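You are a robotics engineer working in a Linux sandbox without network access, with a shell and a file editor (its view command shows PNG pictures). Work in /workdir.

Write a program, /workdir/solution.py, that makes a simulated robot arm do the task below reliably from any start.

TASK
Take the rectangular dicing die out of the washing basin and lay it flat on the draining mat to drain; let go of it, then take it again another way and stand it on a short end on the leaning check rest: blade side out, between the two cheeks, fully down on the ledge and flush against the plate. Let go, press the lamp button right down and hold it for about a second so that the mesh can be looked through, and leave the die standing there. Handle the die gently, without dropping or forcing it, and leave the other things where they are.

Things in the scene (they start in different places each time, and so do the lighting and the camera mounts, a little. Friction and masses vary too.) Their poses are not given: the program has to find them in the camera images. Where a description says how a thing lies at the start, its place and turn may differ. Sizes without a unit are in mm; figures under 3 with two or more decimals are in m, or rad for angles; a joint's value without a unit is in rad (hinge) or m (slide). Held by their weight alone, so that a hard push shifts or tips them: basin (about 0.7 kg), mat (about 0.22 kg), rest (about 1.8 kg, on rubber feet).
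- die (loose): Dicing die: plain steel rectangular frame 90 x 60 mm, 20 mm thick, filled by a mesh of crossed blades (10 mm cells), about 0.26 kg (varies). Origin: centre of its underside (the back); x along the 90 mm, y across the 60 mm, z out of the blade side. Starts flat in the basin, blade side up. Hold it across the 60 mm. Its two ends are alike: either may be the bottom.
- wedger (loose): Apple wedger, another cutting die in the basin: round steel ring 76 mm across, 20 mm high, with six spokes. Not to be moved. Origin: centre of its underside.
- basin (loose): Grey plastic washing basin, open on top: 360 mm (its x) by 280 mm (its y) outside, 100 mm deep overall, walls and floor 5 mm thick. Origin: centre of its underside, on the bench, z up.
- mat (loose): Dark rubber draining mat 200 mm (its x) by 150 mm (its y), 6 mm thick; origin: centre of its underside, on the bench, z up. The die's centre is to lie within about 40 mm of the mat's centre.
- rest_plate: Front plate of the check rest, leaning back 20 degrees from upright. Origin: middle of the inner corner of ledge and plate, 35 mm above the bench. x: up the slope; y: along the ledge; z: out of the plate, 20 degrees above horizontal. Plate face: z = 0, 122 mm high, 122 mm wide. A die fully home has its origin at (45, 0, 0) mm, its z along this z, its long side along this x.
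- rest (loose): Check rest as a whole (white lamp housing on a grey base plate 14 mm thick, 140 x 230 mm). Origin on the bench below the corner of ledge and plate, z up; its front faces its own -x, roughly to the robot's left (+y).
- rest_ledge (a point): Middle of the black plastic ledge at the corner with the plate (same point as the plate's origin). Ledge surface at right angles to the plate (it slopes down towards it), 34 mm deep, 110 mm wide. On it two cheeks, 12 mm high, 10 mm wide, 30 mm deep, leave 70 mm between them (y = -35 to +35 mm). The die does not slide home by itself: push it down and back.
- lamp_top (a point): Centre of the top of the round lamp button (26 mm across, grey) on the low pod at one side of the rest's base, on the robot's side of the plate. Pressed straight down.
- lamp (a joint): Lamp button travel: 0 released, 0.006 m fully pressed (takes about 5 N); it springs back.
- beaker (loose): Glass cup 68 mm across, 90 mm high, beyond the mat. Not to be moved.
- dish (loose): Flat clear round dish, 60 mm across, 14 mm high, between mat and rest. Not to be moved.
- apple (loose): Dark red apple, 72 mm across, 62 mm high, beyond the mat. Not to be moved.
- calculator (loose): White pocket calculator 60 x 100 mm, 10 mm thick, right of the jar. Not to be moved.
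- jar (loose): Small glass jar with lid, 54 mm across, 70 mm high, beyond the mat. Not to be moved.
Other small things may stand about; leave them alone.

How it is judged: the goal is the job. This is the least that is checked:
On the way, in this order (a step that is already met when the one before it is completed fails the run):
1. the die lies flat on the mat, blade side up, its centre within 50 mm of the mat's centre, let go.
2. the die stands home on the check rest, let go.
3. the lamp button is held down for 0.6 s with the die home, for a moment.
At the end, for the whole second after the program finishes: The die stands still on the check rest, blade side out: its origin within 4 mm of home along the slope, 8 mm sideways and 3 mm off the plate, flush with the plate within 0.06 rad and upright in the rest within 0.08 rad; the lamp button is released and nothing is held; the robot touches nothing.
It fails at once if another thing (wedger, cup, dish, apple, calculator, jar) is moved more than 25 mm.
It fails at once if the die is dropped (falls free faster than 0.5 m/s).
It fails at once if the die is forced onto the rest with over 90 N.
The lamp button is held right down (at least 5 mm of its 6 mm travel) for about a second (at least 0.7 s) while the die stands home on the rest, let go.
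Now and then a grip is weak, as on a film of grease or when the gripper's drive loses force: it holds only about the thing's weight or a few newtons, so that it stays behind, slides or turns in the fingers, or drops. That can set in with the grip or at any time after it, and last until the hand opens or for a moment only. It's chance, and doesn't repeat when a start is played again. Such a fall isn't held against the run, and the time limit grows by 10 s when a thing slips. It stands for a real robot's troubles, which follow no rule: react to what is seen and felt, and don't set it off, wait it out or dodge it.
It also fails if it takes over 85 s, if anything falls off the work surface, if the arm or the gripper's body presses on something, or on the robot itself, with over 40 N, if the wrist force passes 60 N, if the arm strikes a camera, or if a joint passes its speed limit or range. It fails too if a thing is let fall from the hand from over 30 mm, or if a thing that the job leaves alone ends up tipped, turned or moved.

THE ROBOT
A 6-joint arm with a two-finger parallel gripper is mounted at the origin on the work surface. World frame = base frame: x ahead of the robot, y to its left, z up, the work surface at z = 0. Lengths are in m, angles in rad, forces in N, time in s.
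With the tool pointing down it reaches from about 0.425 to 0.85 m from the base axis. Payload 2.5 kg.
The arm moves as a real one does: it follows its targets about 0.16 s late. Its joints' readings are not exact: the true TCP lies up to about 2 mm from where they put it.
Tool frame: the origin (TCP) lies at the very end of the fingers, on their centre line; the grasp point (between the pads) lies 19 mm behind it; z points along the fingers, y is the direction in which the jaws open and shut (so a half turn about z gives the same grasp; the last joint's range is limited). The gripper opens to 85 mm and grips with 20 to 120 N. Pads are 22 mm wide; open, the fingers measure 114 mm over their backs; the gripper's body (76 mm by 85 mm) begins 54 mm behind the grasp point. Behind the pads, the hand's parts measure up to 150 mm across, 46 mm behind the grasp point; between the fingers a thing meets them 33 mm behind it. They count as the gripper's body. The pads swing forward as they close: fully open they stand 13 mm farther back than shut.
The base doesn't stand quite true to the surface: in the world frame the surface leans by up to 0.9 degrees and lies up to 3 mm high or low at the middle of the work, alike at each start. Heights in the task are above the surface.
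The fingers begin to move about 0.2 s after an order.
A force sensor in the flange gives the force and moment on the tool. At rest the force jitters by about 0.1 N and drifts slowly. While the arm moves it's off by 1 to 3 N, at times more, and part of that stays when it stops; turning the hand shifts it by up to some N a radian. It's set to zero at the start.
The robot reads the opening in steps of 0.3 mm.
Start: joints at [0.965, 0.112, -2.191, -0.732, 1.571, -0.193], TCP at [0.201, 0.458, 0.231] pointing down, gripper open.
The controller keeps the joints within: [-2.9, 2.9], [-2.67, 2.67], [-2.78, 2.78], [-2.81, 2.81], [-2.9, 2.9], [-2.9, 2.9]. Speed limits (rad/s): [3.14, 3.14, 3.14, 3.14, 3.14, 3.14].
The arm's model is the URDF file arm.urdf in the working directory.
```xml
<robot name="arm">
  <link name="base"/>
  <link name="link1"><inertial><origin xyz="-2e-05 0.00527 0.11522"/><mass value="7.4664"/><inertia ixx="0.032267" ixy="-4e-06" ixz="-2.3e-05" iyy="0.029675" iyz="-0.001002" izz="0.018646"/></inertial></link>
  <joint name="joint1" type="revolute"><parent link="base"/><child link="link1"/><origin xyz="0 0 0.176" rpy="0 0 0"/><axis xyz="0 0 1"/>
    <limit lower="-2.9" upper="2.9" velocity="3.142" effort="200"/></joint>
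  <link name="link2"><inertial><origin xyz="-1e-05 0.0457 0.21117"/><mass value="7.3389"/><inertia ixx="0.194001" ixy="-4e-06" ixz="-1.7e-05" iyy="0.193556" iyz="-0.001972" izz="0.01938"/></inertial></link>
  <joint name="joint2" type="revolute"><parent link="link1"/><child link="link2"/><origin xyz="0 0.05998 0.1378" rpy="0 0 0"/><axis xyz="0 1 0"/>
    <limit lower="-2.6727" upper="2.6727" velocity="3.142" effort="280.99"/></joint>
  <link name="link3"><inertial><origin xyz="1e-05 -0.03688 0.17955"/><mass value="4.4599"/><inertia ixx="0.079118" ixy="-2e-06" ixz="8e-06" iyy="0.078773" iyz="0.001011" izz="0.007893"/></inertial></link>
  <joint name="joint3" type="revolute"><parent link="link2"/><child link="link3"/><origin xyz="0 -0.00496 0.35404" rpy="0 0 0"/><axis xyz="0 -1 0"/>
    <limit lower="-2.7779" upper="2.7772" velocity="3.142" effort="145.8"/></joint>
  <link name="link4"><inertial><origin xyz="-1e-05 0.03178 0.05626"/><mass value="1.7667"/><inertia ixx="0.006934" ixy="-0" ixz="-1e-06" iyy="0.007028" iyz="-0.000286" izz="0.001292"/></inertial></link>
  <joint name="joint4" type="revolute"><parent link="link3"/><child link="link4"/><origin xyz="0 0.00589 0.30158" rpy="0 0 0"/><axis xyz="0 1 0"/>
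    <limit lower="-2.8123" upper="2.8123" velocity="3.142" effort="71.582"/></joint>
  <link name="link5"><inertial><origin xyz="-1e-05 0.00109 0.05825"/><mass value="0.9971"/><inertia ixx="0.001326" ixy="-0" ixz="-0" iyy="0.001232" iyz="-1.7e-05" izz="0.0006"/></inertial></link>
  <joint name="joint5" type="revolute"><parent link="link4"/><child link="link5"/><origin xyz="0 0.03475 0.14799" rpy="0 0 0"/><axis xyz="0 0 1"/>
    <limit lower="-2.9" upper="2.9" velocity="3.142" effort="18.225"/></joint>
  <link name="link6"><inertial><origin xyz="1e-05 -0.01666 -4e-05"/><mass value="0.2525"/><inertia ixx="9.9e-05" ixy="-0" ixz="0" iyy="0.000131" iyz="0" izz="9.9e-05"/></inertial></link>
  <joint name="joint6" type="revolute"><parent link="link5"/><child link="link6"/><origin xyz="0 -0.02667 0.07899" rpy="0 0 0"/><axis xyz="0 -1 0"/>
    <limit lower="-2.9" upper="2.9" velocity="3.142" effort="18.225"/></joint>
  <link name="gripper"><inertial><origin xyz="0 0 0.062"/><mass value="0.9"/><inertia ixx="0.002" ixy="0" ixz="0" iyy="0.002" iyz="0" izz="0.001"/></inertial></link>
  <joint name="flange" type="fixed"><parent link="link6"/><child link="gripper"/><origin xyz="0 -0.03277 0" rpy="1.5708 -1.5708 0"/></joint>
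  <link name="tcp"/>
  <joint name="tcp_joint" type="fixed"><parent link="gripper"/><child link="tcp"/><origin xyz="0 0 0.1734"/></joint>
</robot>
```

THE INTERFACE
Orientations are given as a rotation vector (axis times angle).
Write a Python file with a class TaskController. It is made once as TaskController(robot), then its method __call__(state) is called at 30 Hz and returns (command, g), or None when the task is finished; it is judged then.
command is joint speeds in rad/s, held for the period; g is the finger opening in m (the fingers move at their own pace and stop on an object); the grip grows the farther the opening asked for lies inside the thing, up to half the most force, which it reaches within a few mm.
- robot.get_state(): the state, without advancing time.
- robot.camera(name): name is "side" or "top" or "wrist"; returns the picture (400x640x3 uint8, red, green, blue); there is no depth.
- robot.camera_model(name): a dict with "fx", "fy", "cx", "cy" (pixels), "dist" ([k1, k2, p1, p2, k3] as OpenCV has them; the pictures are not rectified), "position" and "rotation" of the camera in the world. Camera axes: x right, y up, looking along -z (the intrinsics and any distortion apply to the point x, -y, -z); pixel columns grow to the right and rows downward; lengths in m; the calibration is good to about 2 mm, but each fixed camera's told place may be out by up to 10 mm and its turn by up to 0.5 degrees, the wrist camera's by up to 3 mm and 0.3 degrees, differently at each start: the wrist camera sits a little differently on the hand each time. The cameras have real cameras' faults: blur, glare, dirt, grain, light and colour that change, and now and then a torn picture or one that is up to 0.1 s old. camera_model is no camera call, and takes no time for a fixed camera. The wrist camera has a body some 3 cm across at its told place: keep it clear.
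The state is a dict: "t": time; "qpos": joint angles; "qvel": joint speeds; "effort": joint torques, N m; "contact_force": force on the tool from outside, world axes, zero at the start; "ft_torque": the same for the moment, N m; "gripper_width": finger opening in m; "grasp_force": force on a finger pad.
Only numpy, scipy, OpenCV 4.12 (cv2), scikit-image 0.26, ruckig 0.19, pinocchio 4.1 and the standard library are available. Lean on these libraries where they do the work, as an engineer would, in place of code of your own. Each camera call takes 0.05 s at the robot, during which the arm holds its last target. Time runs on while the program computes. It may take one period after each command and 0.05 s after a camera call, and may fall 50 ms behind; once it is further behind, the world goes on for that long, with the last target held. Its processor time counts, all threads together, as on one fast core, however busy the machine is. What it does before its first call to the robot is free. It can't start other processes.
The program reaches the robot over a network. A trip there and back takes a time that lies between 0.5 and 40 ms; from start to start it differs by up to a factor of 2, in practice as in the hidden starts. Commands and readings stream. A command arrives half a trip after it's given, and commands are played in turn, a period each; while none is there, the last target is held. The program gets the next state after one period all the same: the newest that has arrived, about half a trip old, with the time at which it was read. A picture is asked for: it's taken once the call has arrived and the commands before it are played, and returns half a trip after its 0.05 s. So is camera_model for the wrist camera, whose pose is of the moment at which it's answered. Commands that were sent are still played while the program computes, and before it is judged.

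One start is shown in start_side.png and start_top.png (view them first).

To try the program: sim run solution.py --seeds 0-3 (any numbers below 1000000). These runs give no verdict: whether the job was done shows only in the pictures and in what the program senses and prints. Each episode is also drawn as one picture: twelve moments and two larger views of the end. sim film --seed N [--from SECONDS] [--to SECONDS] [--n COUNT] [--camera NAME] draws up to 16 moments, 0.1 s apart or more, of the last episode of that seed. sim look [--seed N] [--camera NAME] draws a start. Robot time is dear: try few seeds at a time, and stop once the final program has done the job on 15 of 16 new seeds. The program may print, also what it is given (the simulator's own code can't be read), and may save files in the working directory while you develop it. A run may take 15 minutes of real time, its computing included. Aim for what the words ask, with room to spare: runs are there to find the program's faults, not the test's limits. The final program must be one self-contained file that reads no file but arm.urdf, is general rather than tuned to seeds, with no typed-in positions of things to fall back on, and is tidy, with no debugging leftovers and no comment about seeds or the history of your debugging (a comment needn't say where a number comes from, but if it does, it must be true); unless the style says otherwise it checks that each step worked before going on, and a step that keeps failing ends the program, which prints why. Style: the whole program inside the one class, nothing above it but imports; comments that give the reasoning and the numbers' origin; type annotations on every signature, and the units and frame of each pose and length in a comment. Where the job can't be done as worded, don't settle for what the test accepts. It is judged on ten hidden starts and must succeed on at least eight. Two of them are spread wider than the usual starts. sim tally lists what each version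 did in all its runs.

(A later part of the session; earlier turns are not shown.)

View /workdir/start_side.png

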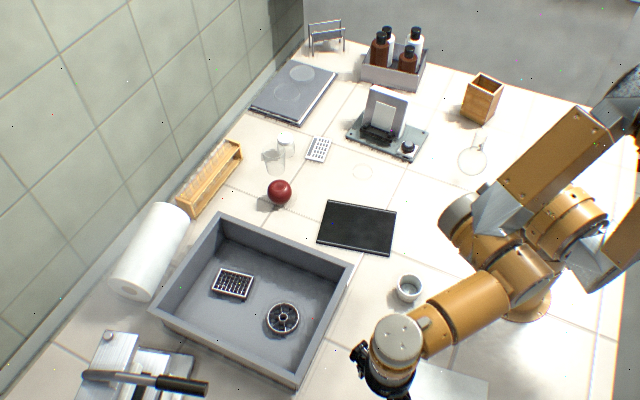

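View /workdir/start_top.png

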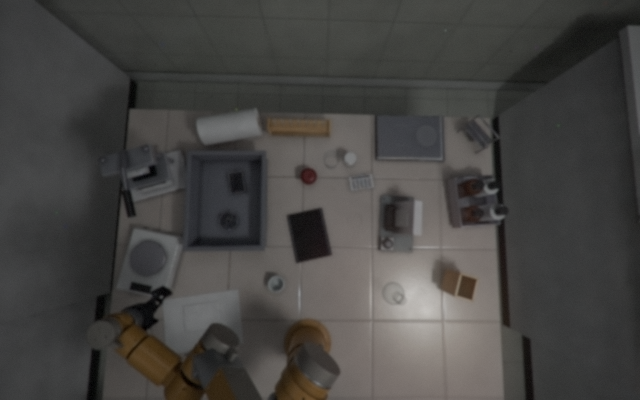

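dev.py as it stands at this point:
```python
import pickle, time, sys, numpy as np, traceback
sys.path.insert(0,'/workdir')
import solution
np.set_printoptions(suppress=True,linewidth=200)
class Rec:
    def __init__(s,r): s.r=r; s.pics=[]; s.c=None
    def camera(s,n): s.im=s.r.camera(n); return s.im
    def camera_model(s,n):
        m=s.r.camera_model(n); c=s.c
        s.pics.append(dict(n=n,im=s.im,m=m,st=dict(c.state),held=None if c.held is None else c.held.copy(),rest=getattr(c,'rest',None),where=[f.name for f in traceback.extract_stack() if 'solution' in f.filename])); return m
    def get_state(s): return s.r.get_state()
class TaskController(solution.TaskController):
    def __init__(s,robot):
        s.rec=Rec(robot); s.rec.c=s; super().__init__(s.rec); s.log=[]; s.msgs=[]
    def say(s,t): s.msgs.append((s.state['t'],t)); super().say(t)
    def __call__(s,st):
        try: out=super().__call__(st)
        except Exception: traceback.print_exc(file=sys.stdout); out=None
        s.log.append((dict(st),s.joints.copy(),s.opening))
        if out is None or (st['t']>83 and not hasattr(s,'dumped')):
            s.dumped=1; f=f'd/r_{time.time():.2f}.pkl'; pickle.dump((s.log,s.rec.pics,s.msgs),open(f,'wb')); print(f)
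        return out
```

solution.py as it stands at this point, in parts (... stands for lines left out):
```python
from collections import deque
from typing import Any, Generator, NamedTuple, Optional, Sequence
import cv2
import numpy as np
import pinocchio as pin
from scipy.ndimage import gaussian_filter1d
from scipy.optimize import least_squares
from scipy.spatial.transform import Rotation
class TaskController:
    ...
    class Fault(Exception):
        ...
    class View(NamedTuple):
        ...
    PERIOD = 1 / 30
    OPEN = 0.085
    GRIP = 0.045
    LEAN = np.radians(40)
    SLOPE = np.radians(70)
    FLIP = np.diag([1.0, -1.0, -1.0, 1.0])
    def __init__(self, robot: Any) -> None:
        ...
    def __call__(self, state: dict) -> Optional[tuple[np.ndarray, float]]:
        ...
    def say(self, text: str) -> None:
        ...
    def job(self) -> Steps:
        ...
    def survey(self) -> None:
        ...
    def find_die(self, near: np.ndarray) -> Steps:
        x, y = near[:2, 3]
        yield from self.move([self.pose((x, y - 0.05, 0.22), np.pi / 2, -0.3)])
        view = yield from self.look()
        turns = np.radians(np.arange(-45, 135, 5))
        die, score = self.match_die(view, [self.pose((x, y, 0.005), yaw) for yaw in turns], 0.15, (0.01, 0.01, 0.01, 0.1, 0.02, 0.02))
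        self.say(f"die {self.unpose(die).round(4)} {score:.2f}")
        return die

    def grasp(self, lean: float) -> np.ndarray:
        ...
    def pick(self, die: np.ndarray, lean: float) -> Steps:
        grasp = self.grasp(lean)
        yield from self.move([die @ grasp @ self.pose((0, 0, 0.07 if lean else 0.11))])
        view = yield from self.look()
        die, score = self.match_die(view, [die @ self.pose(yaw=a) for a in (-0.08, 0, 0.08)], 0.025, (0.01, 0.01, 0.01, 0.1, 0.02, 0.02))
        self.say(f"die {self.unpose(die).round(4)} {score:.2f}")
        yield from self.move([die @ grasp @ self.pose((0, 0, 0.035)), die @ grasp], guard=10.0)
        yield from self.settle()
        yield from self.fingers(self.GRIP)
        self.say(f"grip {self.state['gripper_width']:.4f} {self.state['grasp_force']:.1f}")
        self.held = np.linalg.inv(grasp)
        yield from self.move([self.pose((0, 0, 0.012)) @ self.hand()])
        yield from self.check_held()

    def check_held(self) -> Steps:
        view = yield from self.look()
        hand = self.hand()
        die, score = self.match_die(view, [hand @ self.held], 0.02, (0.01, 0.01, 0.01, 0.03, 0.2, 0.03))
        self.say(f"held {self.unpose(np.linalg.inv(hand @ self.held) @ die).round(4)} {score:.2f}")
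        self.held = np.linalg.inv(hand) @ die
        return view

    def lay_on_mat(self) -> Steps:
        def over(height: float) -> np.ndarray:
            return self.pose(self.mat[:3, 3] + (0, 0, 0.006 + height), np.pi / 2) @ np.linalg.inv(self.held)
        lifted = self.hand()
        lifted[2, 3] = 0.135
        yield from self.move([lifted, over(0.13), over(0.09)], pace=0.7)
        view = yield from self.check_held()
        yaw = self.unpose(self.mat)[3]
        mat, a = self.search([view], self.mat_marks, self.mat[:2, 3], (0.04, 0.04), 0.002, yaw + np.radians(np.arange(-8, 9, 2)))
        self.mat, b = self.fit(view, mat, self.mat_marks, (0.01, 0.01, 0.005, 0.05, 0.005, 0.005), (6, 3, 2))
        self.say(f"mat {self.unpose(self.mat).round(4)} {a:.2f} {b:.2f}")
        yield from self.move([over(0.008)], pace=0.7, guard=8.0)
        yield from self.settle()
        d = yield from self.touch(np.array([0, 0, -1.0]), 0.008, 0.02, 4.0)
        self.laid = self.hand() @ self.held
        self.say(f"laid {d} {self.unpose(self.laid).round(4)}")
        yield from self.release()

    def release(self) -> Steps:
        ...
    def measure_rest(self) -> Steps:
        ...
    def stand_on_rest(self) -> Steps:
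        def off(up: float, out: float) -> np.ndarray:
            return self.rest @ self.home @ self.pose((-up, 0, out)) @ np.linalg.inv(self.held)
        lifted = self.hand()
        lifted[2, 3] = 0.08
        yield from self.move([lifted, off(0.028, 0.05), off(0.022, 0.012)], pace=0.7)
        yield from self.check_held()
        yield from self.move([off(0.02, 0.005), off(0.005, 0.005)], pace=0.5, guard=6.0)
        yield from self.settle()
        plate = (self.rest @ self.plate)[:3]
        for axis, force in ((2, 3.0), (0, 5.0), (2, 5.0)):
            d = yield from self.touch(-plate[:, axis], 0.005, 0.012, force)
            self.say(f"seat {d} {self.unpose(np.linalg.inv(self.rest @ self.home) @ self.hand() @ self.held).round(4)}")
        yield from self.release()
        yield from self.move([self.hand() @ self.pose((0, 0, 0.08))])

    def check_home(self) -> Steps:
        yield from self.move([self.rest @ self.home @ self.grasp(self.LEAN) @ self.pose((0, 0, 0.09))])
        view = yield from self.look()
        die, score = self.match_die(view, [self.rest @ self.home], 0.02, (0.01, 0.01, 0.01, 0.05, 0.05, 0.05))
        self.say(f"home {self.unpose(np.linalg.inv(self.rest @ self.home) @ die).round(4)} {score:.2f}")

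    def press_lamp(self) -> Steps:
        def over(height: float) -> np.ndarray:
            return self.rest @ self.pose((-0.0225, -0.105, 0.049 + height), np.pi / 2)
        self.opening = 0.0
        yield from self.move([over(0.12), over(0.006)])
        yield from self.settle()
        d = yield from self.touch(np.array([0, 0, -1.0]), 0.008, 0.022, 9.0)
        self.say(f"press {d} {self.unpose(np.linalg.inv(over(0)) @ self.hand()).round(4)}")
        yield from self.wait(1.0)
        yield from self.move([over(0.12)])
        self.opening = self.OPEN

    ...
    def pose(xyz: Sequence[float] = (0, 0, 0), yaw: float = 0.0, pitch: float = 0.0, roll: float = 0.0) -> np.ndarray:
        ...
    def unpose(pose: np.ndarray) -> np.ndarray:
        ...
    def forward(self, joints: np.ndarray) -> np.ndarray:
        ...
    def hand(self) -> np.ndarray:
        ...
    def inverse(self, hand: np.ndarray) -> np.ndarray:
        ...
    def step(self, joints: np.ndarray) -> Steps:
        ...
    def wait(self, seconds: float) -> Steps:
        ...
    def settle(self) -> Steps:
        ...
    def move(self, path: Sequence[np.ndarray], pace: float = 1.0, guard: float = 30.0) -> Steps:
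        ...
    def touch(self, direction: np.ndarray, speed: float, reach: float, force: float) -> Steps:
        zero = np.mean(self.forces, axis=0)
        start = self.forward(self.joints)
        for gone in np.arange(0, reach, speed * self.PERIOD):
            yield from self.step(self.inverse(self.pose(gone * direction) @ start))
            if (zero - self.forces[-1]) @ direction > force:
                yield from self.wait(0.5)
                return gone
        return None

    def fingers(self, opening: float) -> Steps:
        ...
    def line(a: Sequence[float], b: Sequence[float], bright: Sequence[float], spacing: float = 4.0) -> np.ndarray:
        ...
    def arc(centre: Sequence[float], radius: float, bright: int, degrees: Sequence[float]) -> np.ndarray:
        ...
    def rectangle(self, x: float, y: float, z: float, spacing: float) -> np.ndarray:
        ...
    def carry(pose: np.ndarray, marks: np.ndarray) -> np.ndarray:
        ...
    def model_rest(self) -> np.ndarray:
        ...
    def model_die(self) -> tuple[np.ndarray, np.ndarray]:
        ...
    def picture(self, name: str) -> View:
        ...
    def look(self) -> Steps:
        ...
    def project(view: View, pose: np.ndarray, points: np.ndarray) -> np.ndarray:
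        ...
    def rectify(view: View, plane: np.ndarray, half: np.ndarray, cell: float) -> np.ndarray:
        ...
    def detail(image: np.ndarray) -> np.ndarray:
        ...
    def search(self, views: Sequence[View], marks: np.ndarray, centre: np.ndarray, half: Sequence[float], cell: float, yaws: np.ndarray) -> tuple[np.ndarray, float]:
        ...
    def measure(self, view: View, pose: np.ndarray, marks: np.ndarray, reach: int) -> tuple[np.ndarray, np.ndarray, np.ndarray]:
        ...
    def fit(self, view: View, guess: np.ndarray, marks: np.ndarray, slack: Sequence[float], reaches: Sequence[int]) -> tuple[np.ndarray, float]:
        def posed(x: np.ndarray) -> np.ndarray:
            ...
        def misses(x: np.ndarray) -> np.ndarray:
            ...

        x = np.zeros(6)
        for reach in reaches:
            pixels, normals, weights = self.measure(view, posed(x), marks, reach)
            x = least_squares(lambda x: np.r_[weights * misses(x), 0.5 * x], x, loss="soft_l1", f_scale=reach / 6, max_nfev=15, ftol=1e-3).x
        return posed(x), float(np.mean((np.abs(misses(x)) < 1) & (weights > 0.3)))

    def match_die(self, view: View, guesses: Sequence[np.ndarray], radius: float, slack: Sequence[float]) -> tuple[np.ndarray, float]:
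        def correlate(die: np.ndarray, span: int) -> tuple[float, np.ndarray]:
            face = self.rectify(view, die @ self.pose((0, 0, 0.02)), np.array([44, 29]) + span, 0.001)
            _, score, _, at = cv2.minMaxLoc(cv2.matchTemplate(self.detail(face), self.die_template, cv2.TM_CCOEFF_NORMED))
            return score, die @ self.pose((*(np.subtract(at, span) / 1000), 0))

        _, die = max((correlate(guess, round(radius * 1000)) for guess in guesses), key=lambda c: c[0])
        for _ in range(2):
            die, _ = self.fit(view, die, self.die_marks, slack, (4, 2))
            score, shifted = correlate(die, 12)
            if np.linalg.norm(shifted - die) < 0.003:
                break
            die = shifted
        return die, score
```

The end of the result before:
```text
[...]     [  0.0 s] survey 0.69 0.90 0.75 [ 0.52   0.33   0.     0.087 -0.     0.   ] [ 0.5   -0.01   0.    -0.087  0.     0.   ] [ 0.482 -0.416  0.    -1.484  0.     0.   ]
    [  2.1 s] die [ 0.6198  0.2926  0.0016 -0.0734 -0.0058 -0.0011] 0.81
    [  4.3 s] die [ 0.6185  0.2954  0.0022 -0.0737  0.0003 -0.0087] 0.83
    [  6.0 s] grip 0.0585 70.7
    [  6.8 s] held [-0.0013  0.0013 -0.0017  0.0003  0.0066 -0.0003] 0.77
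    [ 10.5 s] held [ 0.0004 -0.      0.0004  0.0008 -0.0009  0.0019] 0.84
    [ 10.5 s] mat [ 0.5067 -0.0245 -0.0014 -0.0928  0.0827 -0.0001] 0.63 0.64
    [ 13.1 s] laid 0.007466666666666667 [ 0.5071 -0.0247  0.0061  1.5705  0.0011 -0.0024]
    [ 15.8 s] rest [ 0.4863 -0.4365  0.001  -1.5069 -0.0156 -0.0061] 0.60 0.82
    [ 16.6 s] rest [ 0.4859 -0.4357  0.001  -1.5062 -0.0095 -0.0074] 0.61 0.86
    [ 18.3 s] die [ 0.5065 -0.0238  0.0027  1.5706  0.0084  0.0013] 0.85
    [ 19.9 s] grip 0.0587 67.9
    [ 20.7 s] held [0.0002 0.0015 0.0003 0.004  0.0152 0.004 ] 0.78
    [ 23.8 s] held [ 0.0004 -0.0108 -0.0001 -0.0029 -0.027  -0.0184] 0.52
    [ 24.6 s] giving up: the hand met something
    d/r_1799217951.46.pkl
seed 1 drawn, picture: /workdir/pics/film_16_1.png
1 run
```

```bash
cd /workdir; cat > show.py <<'E'
import pickle,sys,glob,cv2,numpy as np
f=sys.argv[1] if len(sys.argv)>1 and sys.argv[1]!='-' else sorted(glob.glob('d/r_*'))[-1]
log,pics,msgs=pickle.load(open(f,'rb'))
ims=[]
for p in pics:
    if p['n']!='wrist': continue
    im=p['im'][...,::-1].copy(); im=cv2.normalize(im,None,0,255,32); cv2.putText(im,f"{p['st']['t']:.1f}",(5,20),0,.7,(0,0,255),2); ims.append(im)
if len(sys.argv)>2: ims=ims[int(sys.argv[2]):]
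ims=ims[:12]
while len(ims)%3: ims.append(ims[0]*0)
cv2.imwrite('a.png',np.vstack([np.hstack(ims[i:i+3]) for i in range(0,len(ims),3)]))
E
cat > tr.py <<'E'
import pickle,sys,glob,numpy as np,solution
np.set_printoptions(precision=1,suppress=True,linewidth=200)
c=solution.TaskController(None)
f=sys.argv[1] if sys.argv[1]!='-' else sorted(glob.glob('d/r_*'))[-1]
log,pics,msgs=pickle.load(open(f,'rb')); a,b,k=float(sys.argv[2]),float(sys.argv[3]),int(sys.argv[4])
for st,q,g in [l for l in log if a<=l[0]['t']<=b][::k]:
    p=c.forward(st['qpos'])[:3,3]*1e3
    print(f"{st['t']:.2f}",p,c.forward(q)[:3,3]*1e3-p,st['contact_force'],(st['ft_torque']*10),f"{g*1e3:.0f} {st['gripper_width']*1e3:.1f} {st['grasp_force']:.0f}")
E
python3 show.py; python3 tr.py - 11.5 14 2; python3 tr.py - 19 20.2 2; python3 tr.py - 23.8 25 2
```

View /workdir/a.png

```text
11.51 [507.2 -23.4  12.1] [ 0.8 -0.3  0.3] [ 2.8  2.  -3.1] [-0.1 -0.1 -0.3] 45 58.5 70
11.57 [507.9 -23.5  12.4] [ 0.2 -0.2 -0.1] [ 2.6  2.2 -3. ] [-0.2 -0.1 -0.3] 45 58.5 70
11.64 [508.  -23.6  12.5] [ 0.  -0.1 -0.4] [ 2.5  2.4 -3.1] [-0.1 -0.  -0.2] 45 58.5 70
11.71 [508.  -23.6  12.5] [ 0.  -0.1 -0.9] [ 2.3  2.3 -3.2] [-0.2  0.1 -0.2] 45 58.5 70
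11.78 [508.  -23.6  12.4] [ 0.  -0.1 -1.4] [ 2.4  2.6 -3.3] [-0.2  0.1 -0.4] 45 58.5 70
11.84 [508.  -23.5  12. ] [ 0.1 -0.1 -1.6] [ 2.   1.5 -2.7] [-0.3  0.1 -0.2] 45 58.5 70
11.91 [507.9 -23.5  11.5] [ 0.1 -0.1 -1.5] [ 2.3  2.3 -3. ] [-0.1  0.1 -0.4] 45 58.5 70
11.97 [507.8 -23.5  10.8] [ 0.3 -0.2 -1.4] [ 2.1  1.8 -3. ] [-0.1 -0.  -0.4] 45 58.5 70
12.04 [507.8 -23.5  10.2] [ 0.3 -0.2 -1.4] [ 2.8  1.7 -2.9] [-0.   0.1 -0.3] 45 58.5 70
12.11 [507.7 -23.5   9.7] [ 0.3 -0.2 -1.3] [ 2.1  1.7 -3. ] [-0.2  0.1 -0.2] 45 58.5 70
12.18 [507.7 -23.5   9.1] [ 0.4 -0.1 -1.3] [ 2.1  2.1 -3.1] [-0.1  0.1 -0.2] 45 58.5 70
12.24 [507.7 -23.6   8.6] [ 0.3 -0.  -1.3] [ 2.1  2.2 -2.4] [-0.3  0.  -0.2] 45 58.5 70
12.31 [507.7 -23.6   8. ] [ 0.3 -0.  -1.3] [ 2.2  2.5 -2.5] [-0.   0.1 -0.2] 45 58.5 70
12.38 [507.7 -23.6   7.5] [ 0.3 -0.  -1.3] [ 1.9  2.  -2.8] [-0.   0.1 -0.3] 45 58.5 70
12.44 [507.7 -23.6   7. ] [ 0.3 -0.  -1.3] [ 2.   1.9 -2. ] [-0.1 -0.  -0.2] 45 58.5 70
12.51 [507.7 -23.6   6.4] [ 0.3 -0.  -1.3] [ 1.9  2.5 -1.8] [ 0.2  0.1 -0.3] 45 58.5 70
12.57 [507.8 -23.6   6.1] [ 0.3 -0.1 -1.2] [-0.4  3.8  2.3] [ 0.8  5.6 -1.4] 45 58.5 70
12.64 [507.9 -23.6   5.9] [ 0.1 -0.  -1. ] [-2.7  5.   6.7] [ 1.7 11.  -2. ] 45 58.5 71
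12.71 [508.1 -23.7   5.8] [-0.   0.  -0.9] [-6.   5.7 13.8] [ 2.8 20.2 -2. ] 45 58.5 72
12.78 [508.2 -23.7   5.8] [-0.2  0.1 -0.9] [-6.8  5.9 14.8] [ 2.8 21.6 -1.5] 45 58.5 72
12.84 [508.3 -23.8   5.8] [-0.3  0.1 -0.9] [-6.1  5.8 14.3] [ 2.6 20.9 -1.3] 45 58.5 72
12.91 [508.4 -23.8   5.8] [-0.3  0.1 -0.9] [-6.9  5.7 14.8] [ 2.7 22.  -1.5] 45 58.5 72
12.97 [508.4 -23.8   5.8] [-0.3  0.1 -0.9] [-6.7  5.5 14.9] [ 2.6 22.1 -1.4] 45 58.5 72
13.04 [508.4 -23.8   5.8] [-0.3  0.1 -0.9] [-7.   5.8 15.2] [ 2.9 22.3 -1.2] 45 58.5 72
13.11 [508.4 -23.8   5.8] [-0.3  0.1 -0.9] [-7.   5.8 15.4] [ 2.7 22.4 -1.4] 85 58.5 72
13.18 [508.4 -23.8   5.8] [-0.3  0.1 -0.9] [-7.   5.6 15. ] [ 2.7 22.5 -1.4] 85 58.5 72
13.24 [508.4 -23.8   5.8] [-0.3  0.1 -0.9] [-7.1  5.4 15.4] [ 2.9 22.4 -1.5] 85 58.5 72
13.31 [508.4 -23.8   5.8] [-0.3  0.1 -0.9] [-6.9  5.6 15.4] [ 2.8 22.3 -1.4] 85 58.5 72
13.38 [508.5 -24.    5.2] [-0.4  0.3 -0.3] [2.  2.7 0.4] [ 0.4  0.2 -0.3] 85 66.8 0
13.44 [508.7 -23.8   5.2] [-0.7  0.1 -0.4] [2.3 2.6 0.9] [ 0.4 -0.1 -0.4] 85 75.9 0
13.51 [508.5 -23.9   5. ] [-0.5  0.3 -0.2] [2.  2.7 1.4] [ 0.1  0.1 -0. ] 85 84.2 0
13.57 [508.5 -23.8   5. ] [-0.5  0.1 -0.2] [2.1 2.8 0.8] [ 0.2  0.  -0.2] 85 84.9 0
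13.64 [508.5 -23.9   5. ] [-0.4  0.2 -0.1] [2.2 2.5 0.4] [-0.2 -0.  -0.2] 85 84.9 0
13.71 [508.5 -23.8   5. ] [-0.5  0.1 -0.1] [2.2 2.8 0.5] [ 0.2  0.  -0.2] 85 84.9 0
13.78 [508.5 -23.9   4.9] [-0.4  0.2  0.1] [2.5 3.  0.2] [-0.   0.1 -0.3] 85 84.9 0
13.84 [508.3 -23.8   4.8] [-0.3  0.1  3.7] [ 2.3  2.8 -0.2] [ 0.   0.1 -0.1] 85 84.9 0
13.91 [508.2 -23.8   4.7] [-0.1  0.1 14.3] [2.4 2.7 0.3] [-0.1 -0.  -0.1] 85 84.9 0
13.97 [507.5 -23.6   4.4] [ 0.6 -0.1 32.8] [ 3.   2.8 -0. ] [-0.  -0.3 -0.2] 85 84.9 0
19.02 [505.5 -17.   10. ] [ 0.9  0.7 -0.5] [ 1.5  0.  -3.9] [-5.8  0.5 -0.2] 85 84.9 0
19.09 [506.4 -16.6   9.7] [ 0.   0.3 -0.3] [ 2.3 -0.8 -3.6] [-5.7  0.4 -0.4] 85 84.9 0
19.16 [507.  -16.7   9.9] [-0.5  0.4 -0.4] [ 1.8 -0.6 -3.3] [-5.8  0.3 -0.3] 85 84.9 0
19.23 [507.  -16.6   9.9] [-0.5  0.3 -0.5] [ 2.  -0.7 -3.3] [-5.6  0.3 -0.4] 45 84.9 0
19.29 [506.8 -16.5   9.8] [-0.3  0.2 -0.4] [ 2.4 -0.4 -3.5] [-5.7  0.4 -0.3] 45 84.9 0
19.36 [506.7 -16.4   9.7] [-0.2  0.1 -0.3] [ 2.2 -0.3 -3.5] [-5.6  0.6 -0.3] 45 84.9 0
19.43 [506.6 -16.3   9.6] [-0.1 -0.  -0.1] [ 2.5 -0.5 -3.3] [-5.7  0.3 -0.3] 45 84.9 0
19.49 [506.5 -16.2   9.5] [-0.  -0.1 -0.1] [ 2.7 -0.7 -3.2] [-5.5  0.6 -0.4] 45 81.6 0
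19.56 [506.4 -16.1   9.4] [ 0.  -0.2  0. ] [ 2.3 -0.8 -3.4] [-5.6  0.4 -0.4] 45 72.8 0
19.62 [506.4 -16.1   9.4] [ 0.1 -0.3  0.1] [ 2.1 -2.7 -3.9] [-7.2 -1.9 -2.4] 45 63.5 1
19.69 [507.3 -16.7  10.2] [-0.8  0.4 -0.8] [-6.9 -7.2 13.3] [ 4.2 14.3 10.5] 45 58.7 68
19.76 [507.3 -16.7  10.2] [-0.8  0.4 -0.8] [-6.  -5.2 10.9] [ 5.  13.2 10.2] 45 58.7 68
19.82 [507.3 -16.7  10.2] [-0.8  0.4 -0.8] [-6.5 -5.3 12.8] [ 7.9 14.4 11.7] 45 58.7 68
19.89 [507.2 -16.7  10.2] [-0.8  0.4 -0.8] [-6.3 -5.5 11. ] [ 5.1 13.9 10.5] 45 58.7 68
19.96 [507.2 -16.7  10.2] [-0.7  0.3  0.8] [-6.6 -5.6 12. ] [ 5.8 14.2 11. ] 45 58.7 68
20.02 [507.3 -16.7  10.2] [-0.3  0.2  6.4] [-6.2 -5.3 11.7] [ 6.6 14.  11.1] 45 58.7 68
20.09 [507.2 -16.7  10.2] [-0.   0.  11.2] [-4.  -4.9  7.9] [ 2.7 10.6  8.2] 45 58.7 68
20.16 [506.1 -15.9  10.6] [ 1.1 -0.8 11.7] [ 2.2  0.1 -7.4] [-10.6   0.3  -0.5] 45 58.7 66
23.81 [ 488.5 -437.7   99.5] [-0. -0. -0.] [ 2.5  6.5 -1.8] [ 8.   0.4 -0.1] 45 58.7 66
23.88 [ 488.4 -437.8   99.4] [-0.5 -0.2 -0.2] [ 2.4  6.6 -1.8] [ 7.9  0.4 -0. ] 45 58.7 66
23.94 [ 488.3 -437.9   99.4] [-2.1 -1.2 -0.9] [ 3.   6.5 -2.2] [7.9 0.3 0.1] 45 58.7 66
24.01 [ 488.3 -437.9   99.2] [-4.4 -2.6 -1.8] [ 2.3  6.6 -1.6] [ 8.   0.2 -0. ] 45 58.7 66
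24.07 [ 487.8 -438.1   98.4] [-6.5 -4.1 -2.1] [ 2.4  6.1 -2.6] [ 8.1 -0.1  0.1] 45 58.7 66
24.14 [ 486.4 -439.2   98. ] [-7.2 -4.2 -2.7] [ 1.8  6.9 -1.9] [8.  0.2 0.2] 45 58.7 66
24.21 [ 484.5 -440.9   97.7] [-6.4 -3.  -3.3] [ 2.3  6.1 -1.6] [7.6 0.1 0.1] 45 58.7 66
24.27 [ 482.2 -442.2   96.5] [-4.3 -1.1 -3.9] [ 2.4  6.1 -1. ] [8.  0.4 0.1] 45 58.7 66
24.34 [ 480.  -443.2   95. ] [-2.2  0.9 -5.5] [ 2.2  5.5 -2. ] [ 8.   0.4 -0.1] 45 58.7 66
24.41 [ 478.7 -443.7   93.9] [-1.   2.7 -7.9] [ 1.9  6.5 -2.5] [8.  0.4 0. ] 45 58.7 66
24.48 [ 478.1 -443.6   92.4] [-0.6  3.6 -9.4] [ 2.5  5.9 -2. ] [ 7.9 -0.   0.1] 45 58.7 66
24.54 [ 477.3 -443.1   89.7] [ 0.2  3.7 -8.5] [ 2.9  5.5 -2.2] [ 7.9  0.1 -0.1] 45 58.7 66
```

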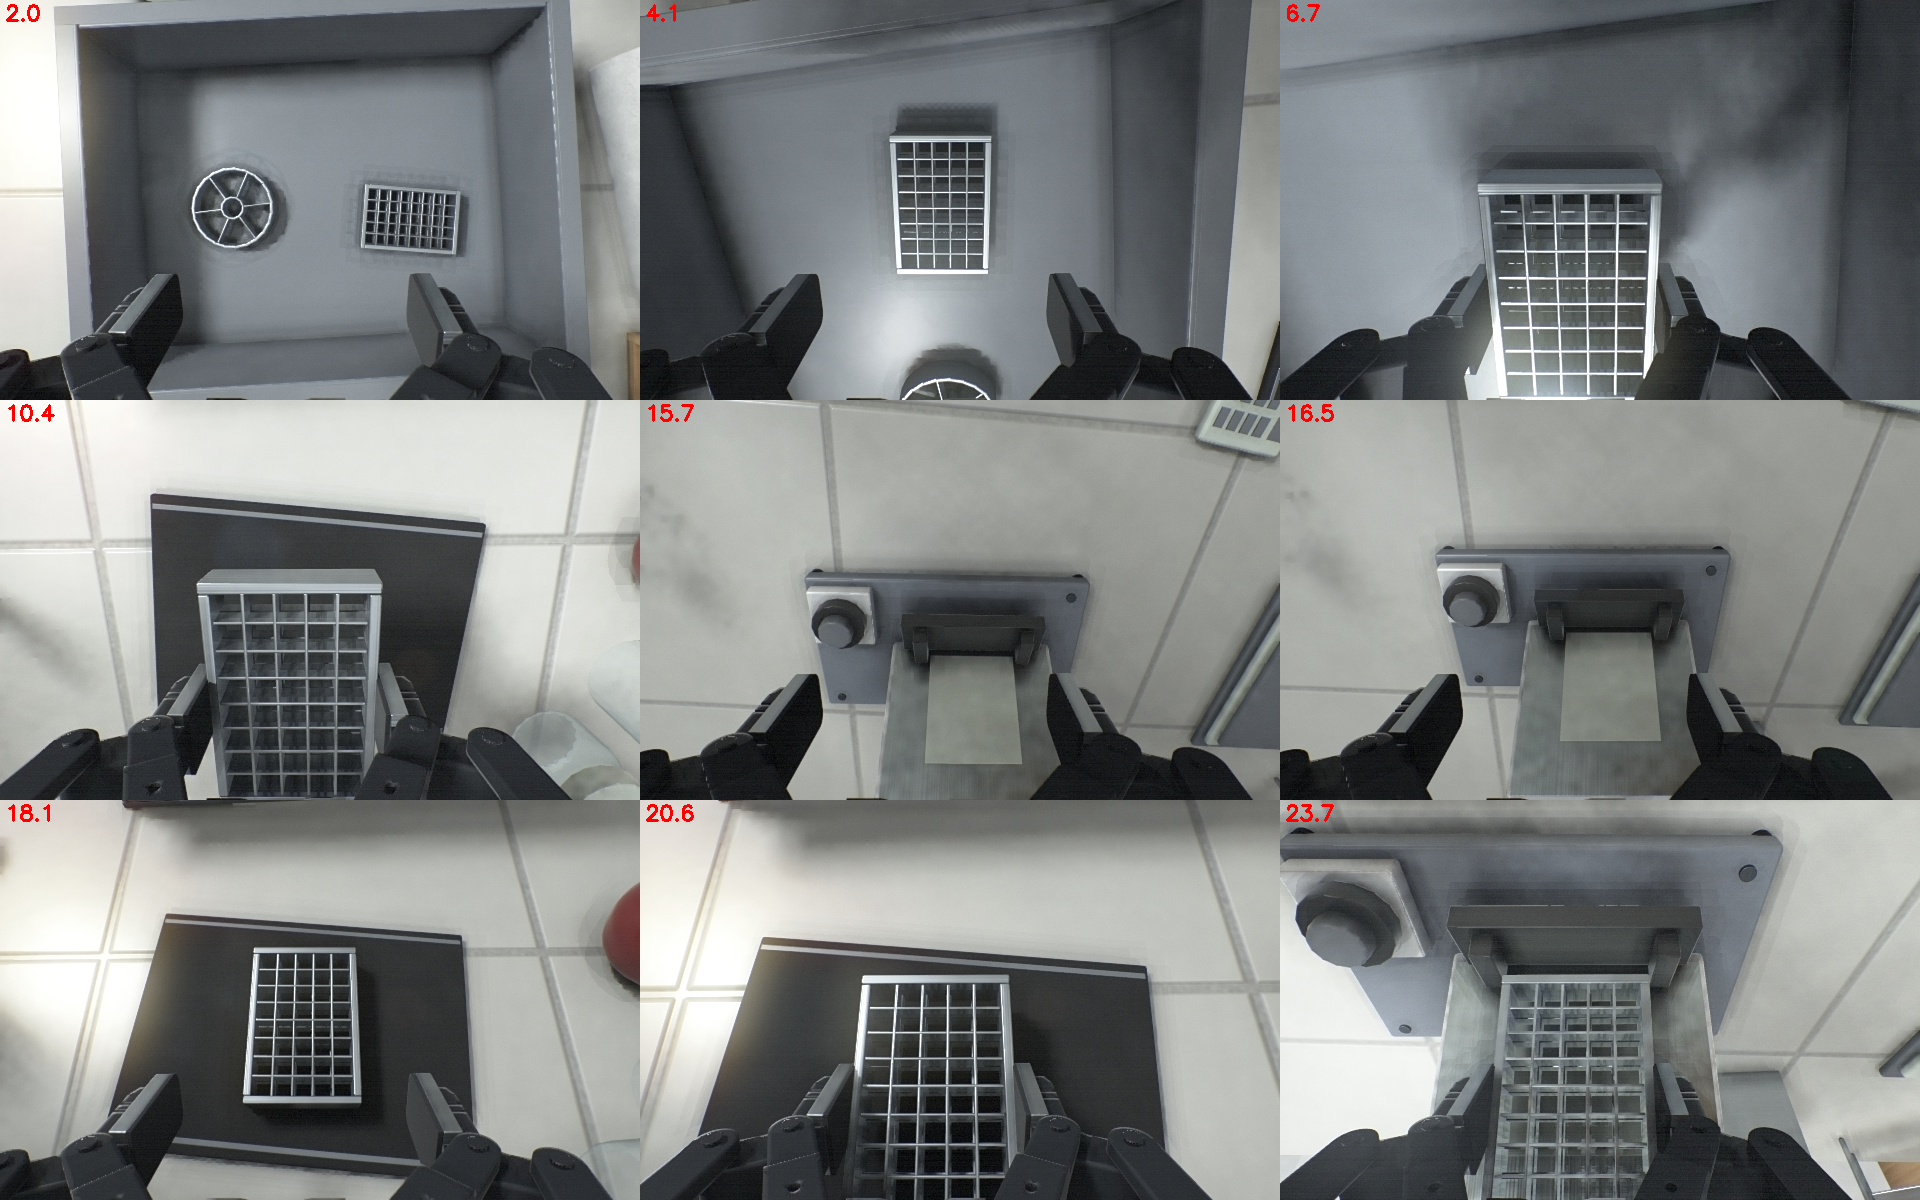

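```bash
cd /workdir; python3 - <<'E'
s=open('solution.py').read()
s=s.replace("radius: float, slack","radius: Sequence[float], slack").replace("span: int)","span: np.ndarray)").replace("round(radius * 1000)","span").replace("        _, die = max((corr","        span = np.round(np.multiply(radius, 1000)).astype(int)\n        _, die = max((corr").replace("correlate(die, 12)","correlate(die, np.minimum(span, 12))")
s=s.replace("turns], 0.15,","turns], (0.15, 0.15),").replace("0.08)], 0.025,","0.08)], (0.025, 0.025),").replace("self.held], 0.02,","self.held], (0.02, 0.004),").replace("self.home], 0.02,","self.home], (0.006, 0.006),")
s=s.replace("""                yield from self.wait(0.5)
                return gone""","""                met = (self.hand() - start)[:3, 3] @ direction
                yield from self.step(self.inverse(self.pose((met + 0.0002) * direction) @ start))
                yield from self.settle()
                return met""")
s=s.replace("0.008, 0.02, 4.0","0.006, 0.02, 3.5").replace("0.005, 0.012, force","0.004, 0.012, force").replace("over(0.008)","over(0.006)")
s=s.replace("(0.01, 0.01, 0.005, 0.05, 0.005, 0.005)","(0.01, 0.01, 0.003, 0.05, 0.001, 0.001)")
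open('solution.py','w').write(s)
E
sim run dev.py --seeds 1-4
```

```text
seed 1: ran (41.54 s, 0.22 s of it while the program computed)
  peaks (forces smoothed over 0.04 s; joint_speed as a share of its limit): {'wrist_N': 22.04, 'joint_speed': 0.64}
  printed:
    [  0.0 s] survey 0.69 0.90 0.75 [ 0.52   0.33   0.     0.087 -0.     0.   ] [ 0.5   -0.01   0.    -0.087  0.     0.   ] [ 0.482 -0.416  0.    -1.484  0.     0.   ]
    [  2.1 s] die [ 0.6198  0.2926  0.0015 -0.0736 -0.0059 -0.0013] 0.81
    [  4.2 s] die [ 0.6185  0.2954  0.0022 -0.0736  0.0011 -0.0087] 0.83
    [  6.0 s] grip 0.0585 70.5
    [  6.8 s] held [-0.0013  0.0013 -0.0017  0.0003  0.0061 -0.0002] 0.77
    [ 10.6 s] held [ 0.0004  0.      0.0005  0.0008 -0.0015  0.0019] 0.84
    [ 10.6 s] mat [ 0.5039 -0.0244 -0.0021 -0.088   0.0001 -0.0005] 0.63 0.60
    [ 12.8 s] laid 0.0035211534379005205 [ 0.5038 -0.0244  0.0061  1.5704  0.0003 -0.0005]
    [ 15.5 s] rest [ 0.4863 -0.4365  0.0008 -1.5072 -0.015  -0.006 ] 0.60 0.85
    [ 16.3 s] rest [ 0.4859 -0.4357  0.0009 -1.5075 -0.0098 -0.0075] 0.64 0.84
    [ 17.9 s] die [ 0.5032 -0.0234  0.0026  1.5722  0.0077  0.0021] 0.85
    [ 19.6 s] grip 0.0587 67.9
    [ 20.4 s] held [0.     0.0015 0.0005 0.0046 0.0178 0.0046] 0.78
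    [ 23.5 s] held [ 0.0003 -0.0004 -0.0003 -0.0031 -0.018  -0.0201] 0.54
    [ 26.0 s] seat 0.003066990695840745 [-0.0044 -0.0003  0.0018  0.0001 -0.0014 -0.0012]
    [ 27.3 s] seat 0.0024180876608074285 [-0.0026 -0.0003  0.0017 -0.     -0.0005 -0.0021]
    [ 29.9 s] seat 0.007417866143151326 [-0.0053 -0.0016 -0.006  -0.004   0.0057 -0.0022]
    [ 31.9 s] home [ 0.0056 -0.0007 -0.0077  0.0027 -0.0192  0.0331] 0.63
    [ 36.4 s] press 0.01164392728030686 [ 0.0004 -0.0002 -0.0057  0.0007 -0.0009 -0.0025]
    [ 40.2 s] home [ 0.0056 -0.0008 -0.0072  0.0006 -0.016   0.0201] 0.62
    d/r_1799218080.66.pkl
seed 2: ran (39.48 s, 0.33 s of it while the program computed)
  peaks (forces smoothed over 0.04 s; joint_speed as a share of its limit): {'wrist_N': 19.48, 'joint_speed': 0.61}
  printed:
    [  0.0 s] survey 0.74 0.89 0.75 [ 0.52   0.246  0.    -0.262  0.     0.   ] [ 0.5   -0.075  0.    -0.087  0.     0.   ] [ 0.474 -0.34   0.    -1.745  0.     0.   ]
    [  2.3 s] die [ 0.5849  0.2206  0.001   2.2665  0.0032 -0.0048] 0.91
    [  3.8 s] die [0.5855 0.2218 0.0015 2.2679 0.0034 0.0045] 0.82
    [  5.5 s] grip 0.0587 69.4
    [  6.3 s] held [ 0.0003 -0.0011  0.0002  0.0026  0.0002 -0.    ] 0.77
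    [  9.3 s] held [-0.0001 -0.     -0.0001  0.001   0.0027  0.0021] 0.84
    [  9.3 s] mat [ 0.4954 -0.0814 -0.0026 -0.0377  0.     -0.0003] 0.61 0.62
    [ 11.5 s] laid 0.003983343937838113 [ 0.4953 -0.0813  0.0052  1.5705  0.0004 -0.0004]
    [ 14.0 s] rest [ 0.4688 -0.3462  0.0008 -1.7524 -0.0231 -0.0012] 0.70 0.84
    [ 14.8 s] rest [ 0.4688 -0.3457  0.0009 -1.7513 -0.0223 -0.0008] 0.71 0.85
    [ 16.5 s] die [ 0.4953 -0.0797  0.0019  1.5677  0.0059 -0.0052] 0.86
    [ 18.1 s] grip 0.0587 66.2
    [ 19.0 s] held [ 0.0006 -0.0012  0.0006 -0.0034  0.0117 -0.003 ] 0.77
    [ 22.0 s] held [ 0.0002  0.0001 -0.0004  0.0017 -0.0122  0.0063] 0.52
    [ 24.9 s] seat 0.004608101706993159 [-0.0045 -0.0003  0.0003 -0.0005 -0.0018 -0.001 ]
    [ 26.3 s] seat 0.002356474952747637 [-0.0027 -0.0002  0.     -0.0018  0.001  -0.001 ]
    [ 28.0 s] seat 0.0028985270053552654 [-0.0037 -0.0012 -0.003  -0.0035  0.0016 -0.0028]
    [ 30.0 s] home [ 0.0065 -0.0018 -0.0017 -0.0026 -0.0247 -0.0171] 0.46
    [ 34.4 s] press 0.010832447108744842 [ 0.0004  0.     -0.0049  0.0004 -0.0015 -0.0019]
    [ 38.1 s] home [ 0.0067 -0.0018 -0.0017 -0.0006 -0.0307 -0.0191] 0.46
    d/r_1799218080.50.pkl
seed 3: ran (41.92 s, 0.37 s of it while the program computed)
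  peaks (forces smoothed over 0.04 s; joint_speed as a share of its limit): {'wrist_N': 22.95, 'joint_speed': 0.66}
  printed:
    [  0.0 s] survey 0.59 0.90 0.70 [ 0.544  0.258  0.     0.    -0.     0.   ] [ 0.545 -0.07   0.    -0.087  0.     0.   ] [ 0.478 -0.336  0.    -2.007  0.     0.   ]
    [  2.4 s] die [ 0.6216  0.2304  0.0029 -0.4987 -0.0044  0.0081] 0.88
    [  5.0 s] die [ 0.6196  0.2305  0.0025 -0.4978 -0.0022 -0.0125] 0.80
    [  6.7 s] grip 0.0585 70.2
    [  7.5 s] held [-0.0004 -0.0009 -0.0004  0.0005 -0.0004  0.0011] 0.75
    [ 11.9 s] held [-0.      0.0001  0.     -0.0016  0.0025  0.0046] 0.81
    [ 11.9 s] mat [ 0.5443 -0.0635 -0.0014 -0.0636  0.0001 -0.0015] 0.76 0.71
    [ 14.1 s] laid 0.0035495880338087815 [ 0.5444 -0.0635  0.0068  1.5704  0.0008 -0.0009]
    [ 16.6 s] rest [ 0.4781 -0.3288  0.0017 -1.9571 -0.0233 -0.0032] 0.72 0.84
    [ 17.4 s] rest [ 0.4783 -0.3287  0.0017 -1.956  -0.0271 -0.0024] 0.72 0.83
    [ 19.1 s] die [ 0.5441 -0.0638  0.0045  1.5717  0.0112  0.0001] 0.84
    [ 20.8 s] grip 0.0585 65.6
    [ 21.6 s] held [ 0.0002 -0.0009  0.0012 -0.0001  0.0235  0.0002] 0.73
    [ 24.6 s] held [ 0.0001 -0.0001 -0.0004  0.0015 -0.0124 -0.0066] 0.46
    [ 27.6 s] seat 0.00441984824291933 [-0.0045 -0.0002  0.0005 -0.0004 -0.0018 -0.0009]
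    [ 29.1 s] seat 0.0030757232651280413 [-0.0019 -0.0008  0.0006 -0.0024 -0.     -0.0023]
    [ 30.2 s] seat -0.00018734157194109257 [-0.0021 -0.0013  0.0003 -0.0036 -0.0015 -0.0029]
    [ 32.2 s] home [-0.002  -0.0009 -0.0005  0.0003 -0.0115  0.0084] 0.50
    [ 36.8 s] press 0.011960839750974173 [ 0.0003  0.0004 -0.0061  0.0005 -0.0018 -0.0012]
    [ 40.6 s] home [-0.0018 -0.0006 -0.0003  0.0017 -0.016   0.0133] 0.52
    d/r_1799218083.55.pkl
seed 4: ran (43.2 s, 0.23 s of it while the program computed)
  peaks (forces smoothed over 0.04 s; joint_speed as a share of its limit): {'wrist_N': 21.83, 'joint_speed': 0.66}
  printed:
    [  0.0 s] survey 0.79 0.84 0.67 [ 0.562  0.228  0.    -0.175  0.     0.   ] [ 0.495 -0.045  0.     0.175 -0.     0.   ] [ 0.542 -0.332  0.    -1.571  0.     0.   ]
    [  2.4 s] die [ 0.6622  0.2151  0.0003 -0.5879 -0.0028  0.0007] 0.82
    [  5.0 s] die [ 0.6609  0.2132 -0.0004 -0.5861 -0.0059 -0.0139] 0.83
    [  6.8 s] grip 0.0587 71.0
    [  7.6 s] held [ 0.0094 -0.0009 -0.0013  0.0011  0.0072  0.0044] 0.69
    [ 12.0 s] held [-0.0105  0.0002 -0.0003  0.0049 -0.002  -0.0054] 0.72
    [ 12.0 s] mat [ 0.4991 -0.0495 -0.0047  0.1634 -0.0001 -0.0009] 0.60 0.67
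    [ 14.2 s] laid 0.0037675643173148976 [ 0.4993 -0.0495  0.0033  1.5704  0.0007 -0.0009]
    [ 16.8 s] rest [ 0.5488 -0.3399 -0.0018 -1.5264 -0.0147  0.0023] 0.60 0.69
    [ 17.6 s] rest [ 0.5488 -0.3393 -0.0016 -1.5283 -0.0117  0.0015] 0.58 0.64
    [ 19.2 s] die [ 0.4987 -0.0473  0.0018  1.5657  0.0106 -0.0021] 0.82
    [ 20.9 s] grip 0.0587 66.1
    [ 21.7 s] held [-0.0033 -0.0007 -0.0102  0.0023  0.0303 -0.0028] 0.71
    [ 24.6 s] held [ 0.0275  0.0026  0.0115 -0.0022 -0.0087 -0.0239] 0.16
    [ 27.7 s] seat 0.004965870623334048 [-0.0048  0.     -0.0001  0.0002 -0.0001 -0.0003]
    [ 28.9 s] seat 0.0004301744824791864 [-0.0047 -0.0003 -0.0005 -0.0022  0.0024 -0.001 ]
    [ 31.9 s] seat 0.008480107657414984 [-0.0075 -0.0026 -0.009  -0.0063  0.0046 -0.0046]
    [ 34.1 s] home [-0.0149  0.0016  0.0278  0.0044  0.5049  0.0199] 0.26
    [ 38.1 s] press 0.008758596692139409 [ 0.0002  0.0001 -0.0029  0.0004 -0.0008 -0.0019]
    [ 41.9 s] home [-0.0156 -0.0099  0.029  -0.0204  0.5111  0.0007] 0.26
    d/r_1799218103.89.pkl
seed 1 drawn, picture: /workdir/pics/film_20_1.png
seed 2 drawn, picture: /workdir/pics/film_20_2.png
seed 3 drawn, picture: /workdir/pics/film_20_3.png
seed 4 drawn, picture: /workdir/pics/film_20_4.png
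4 run
```

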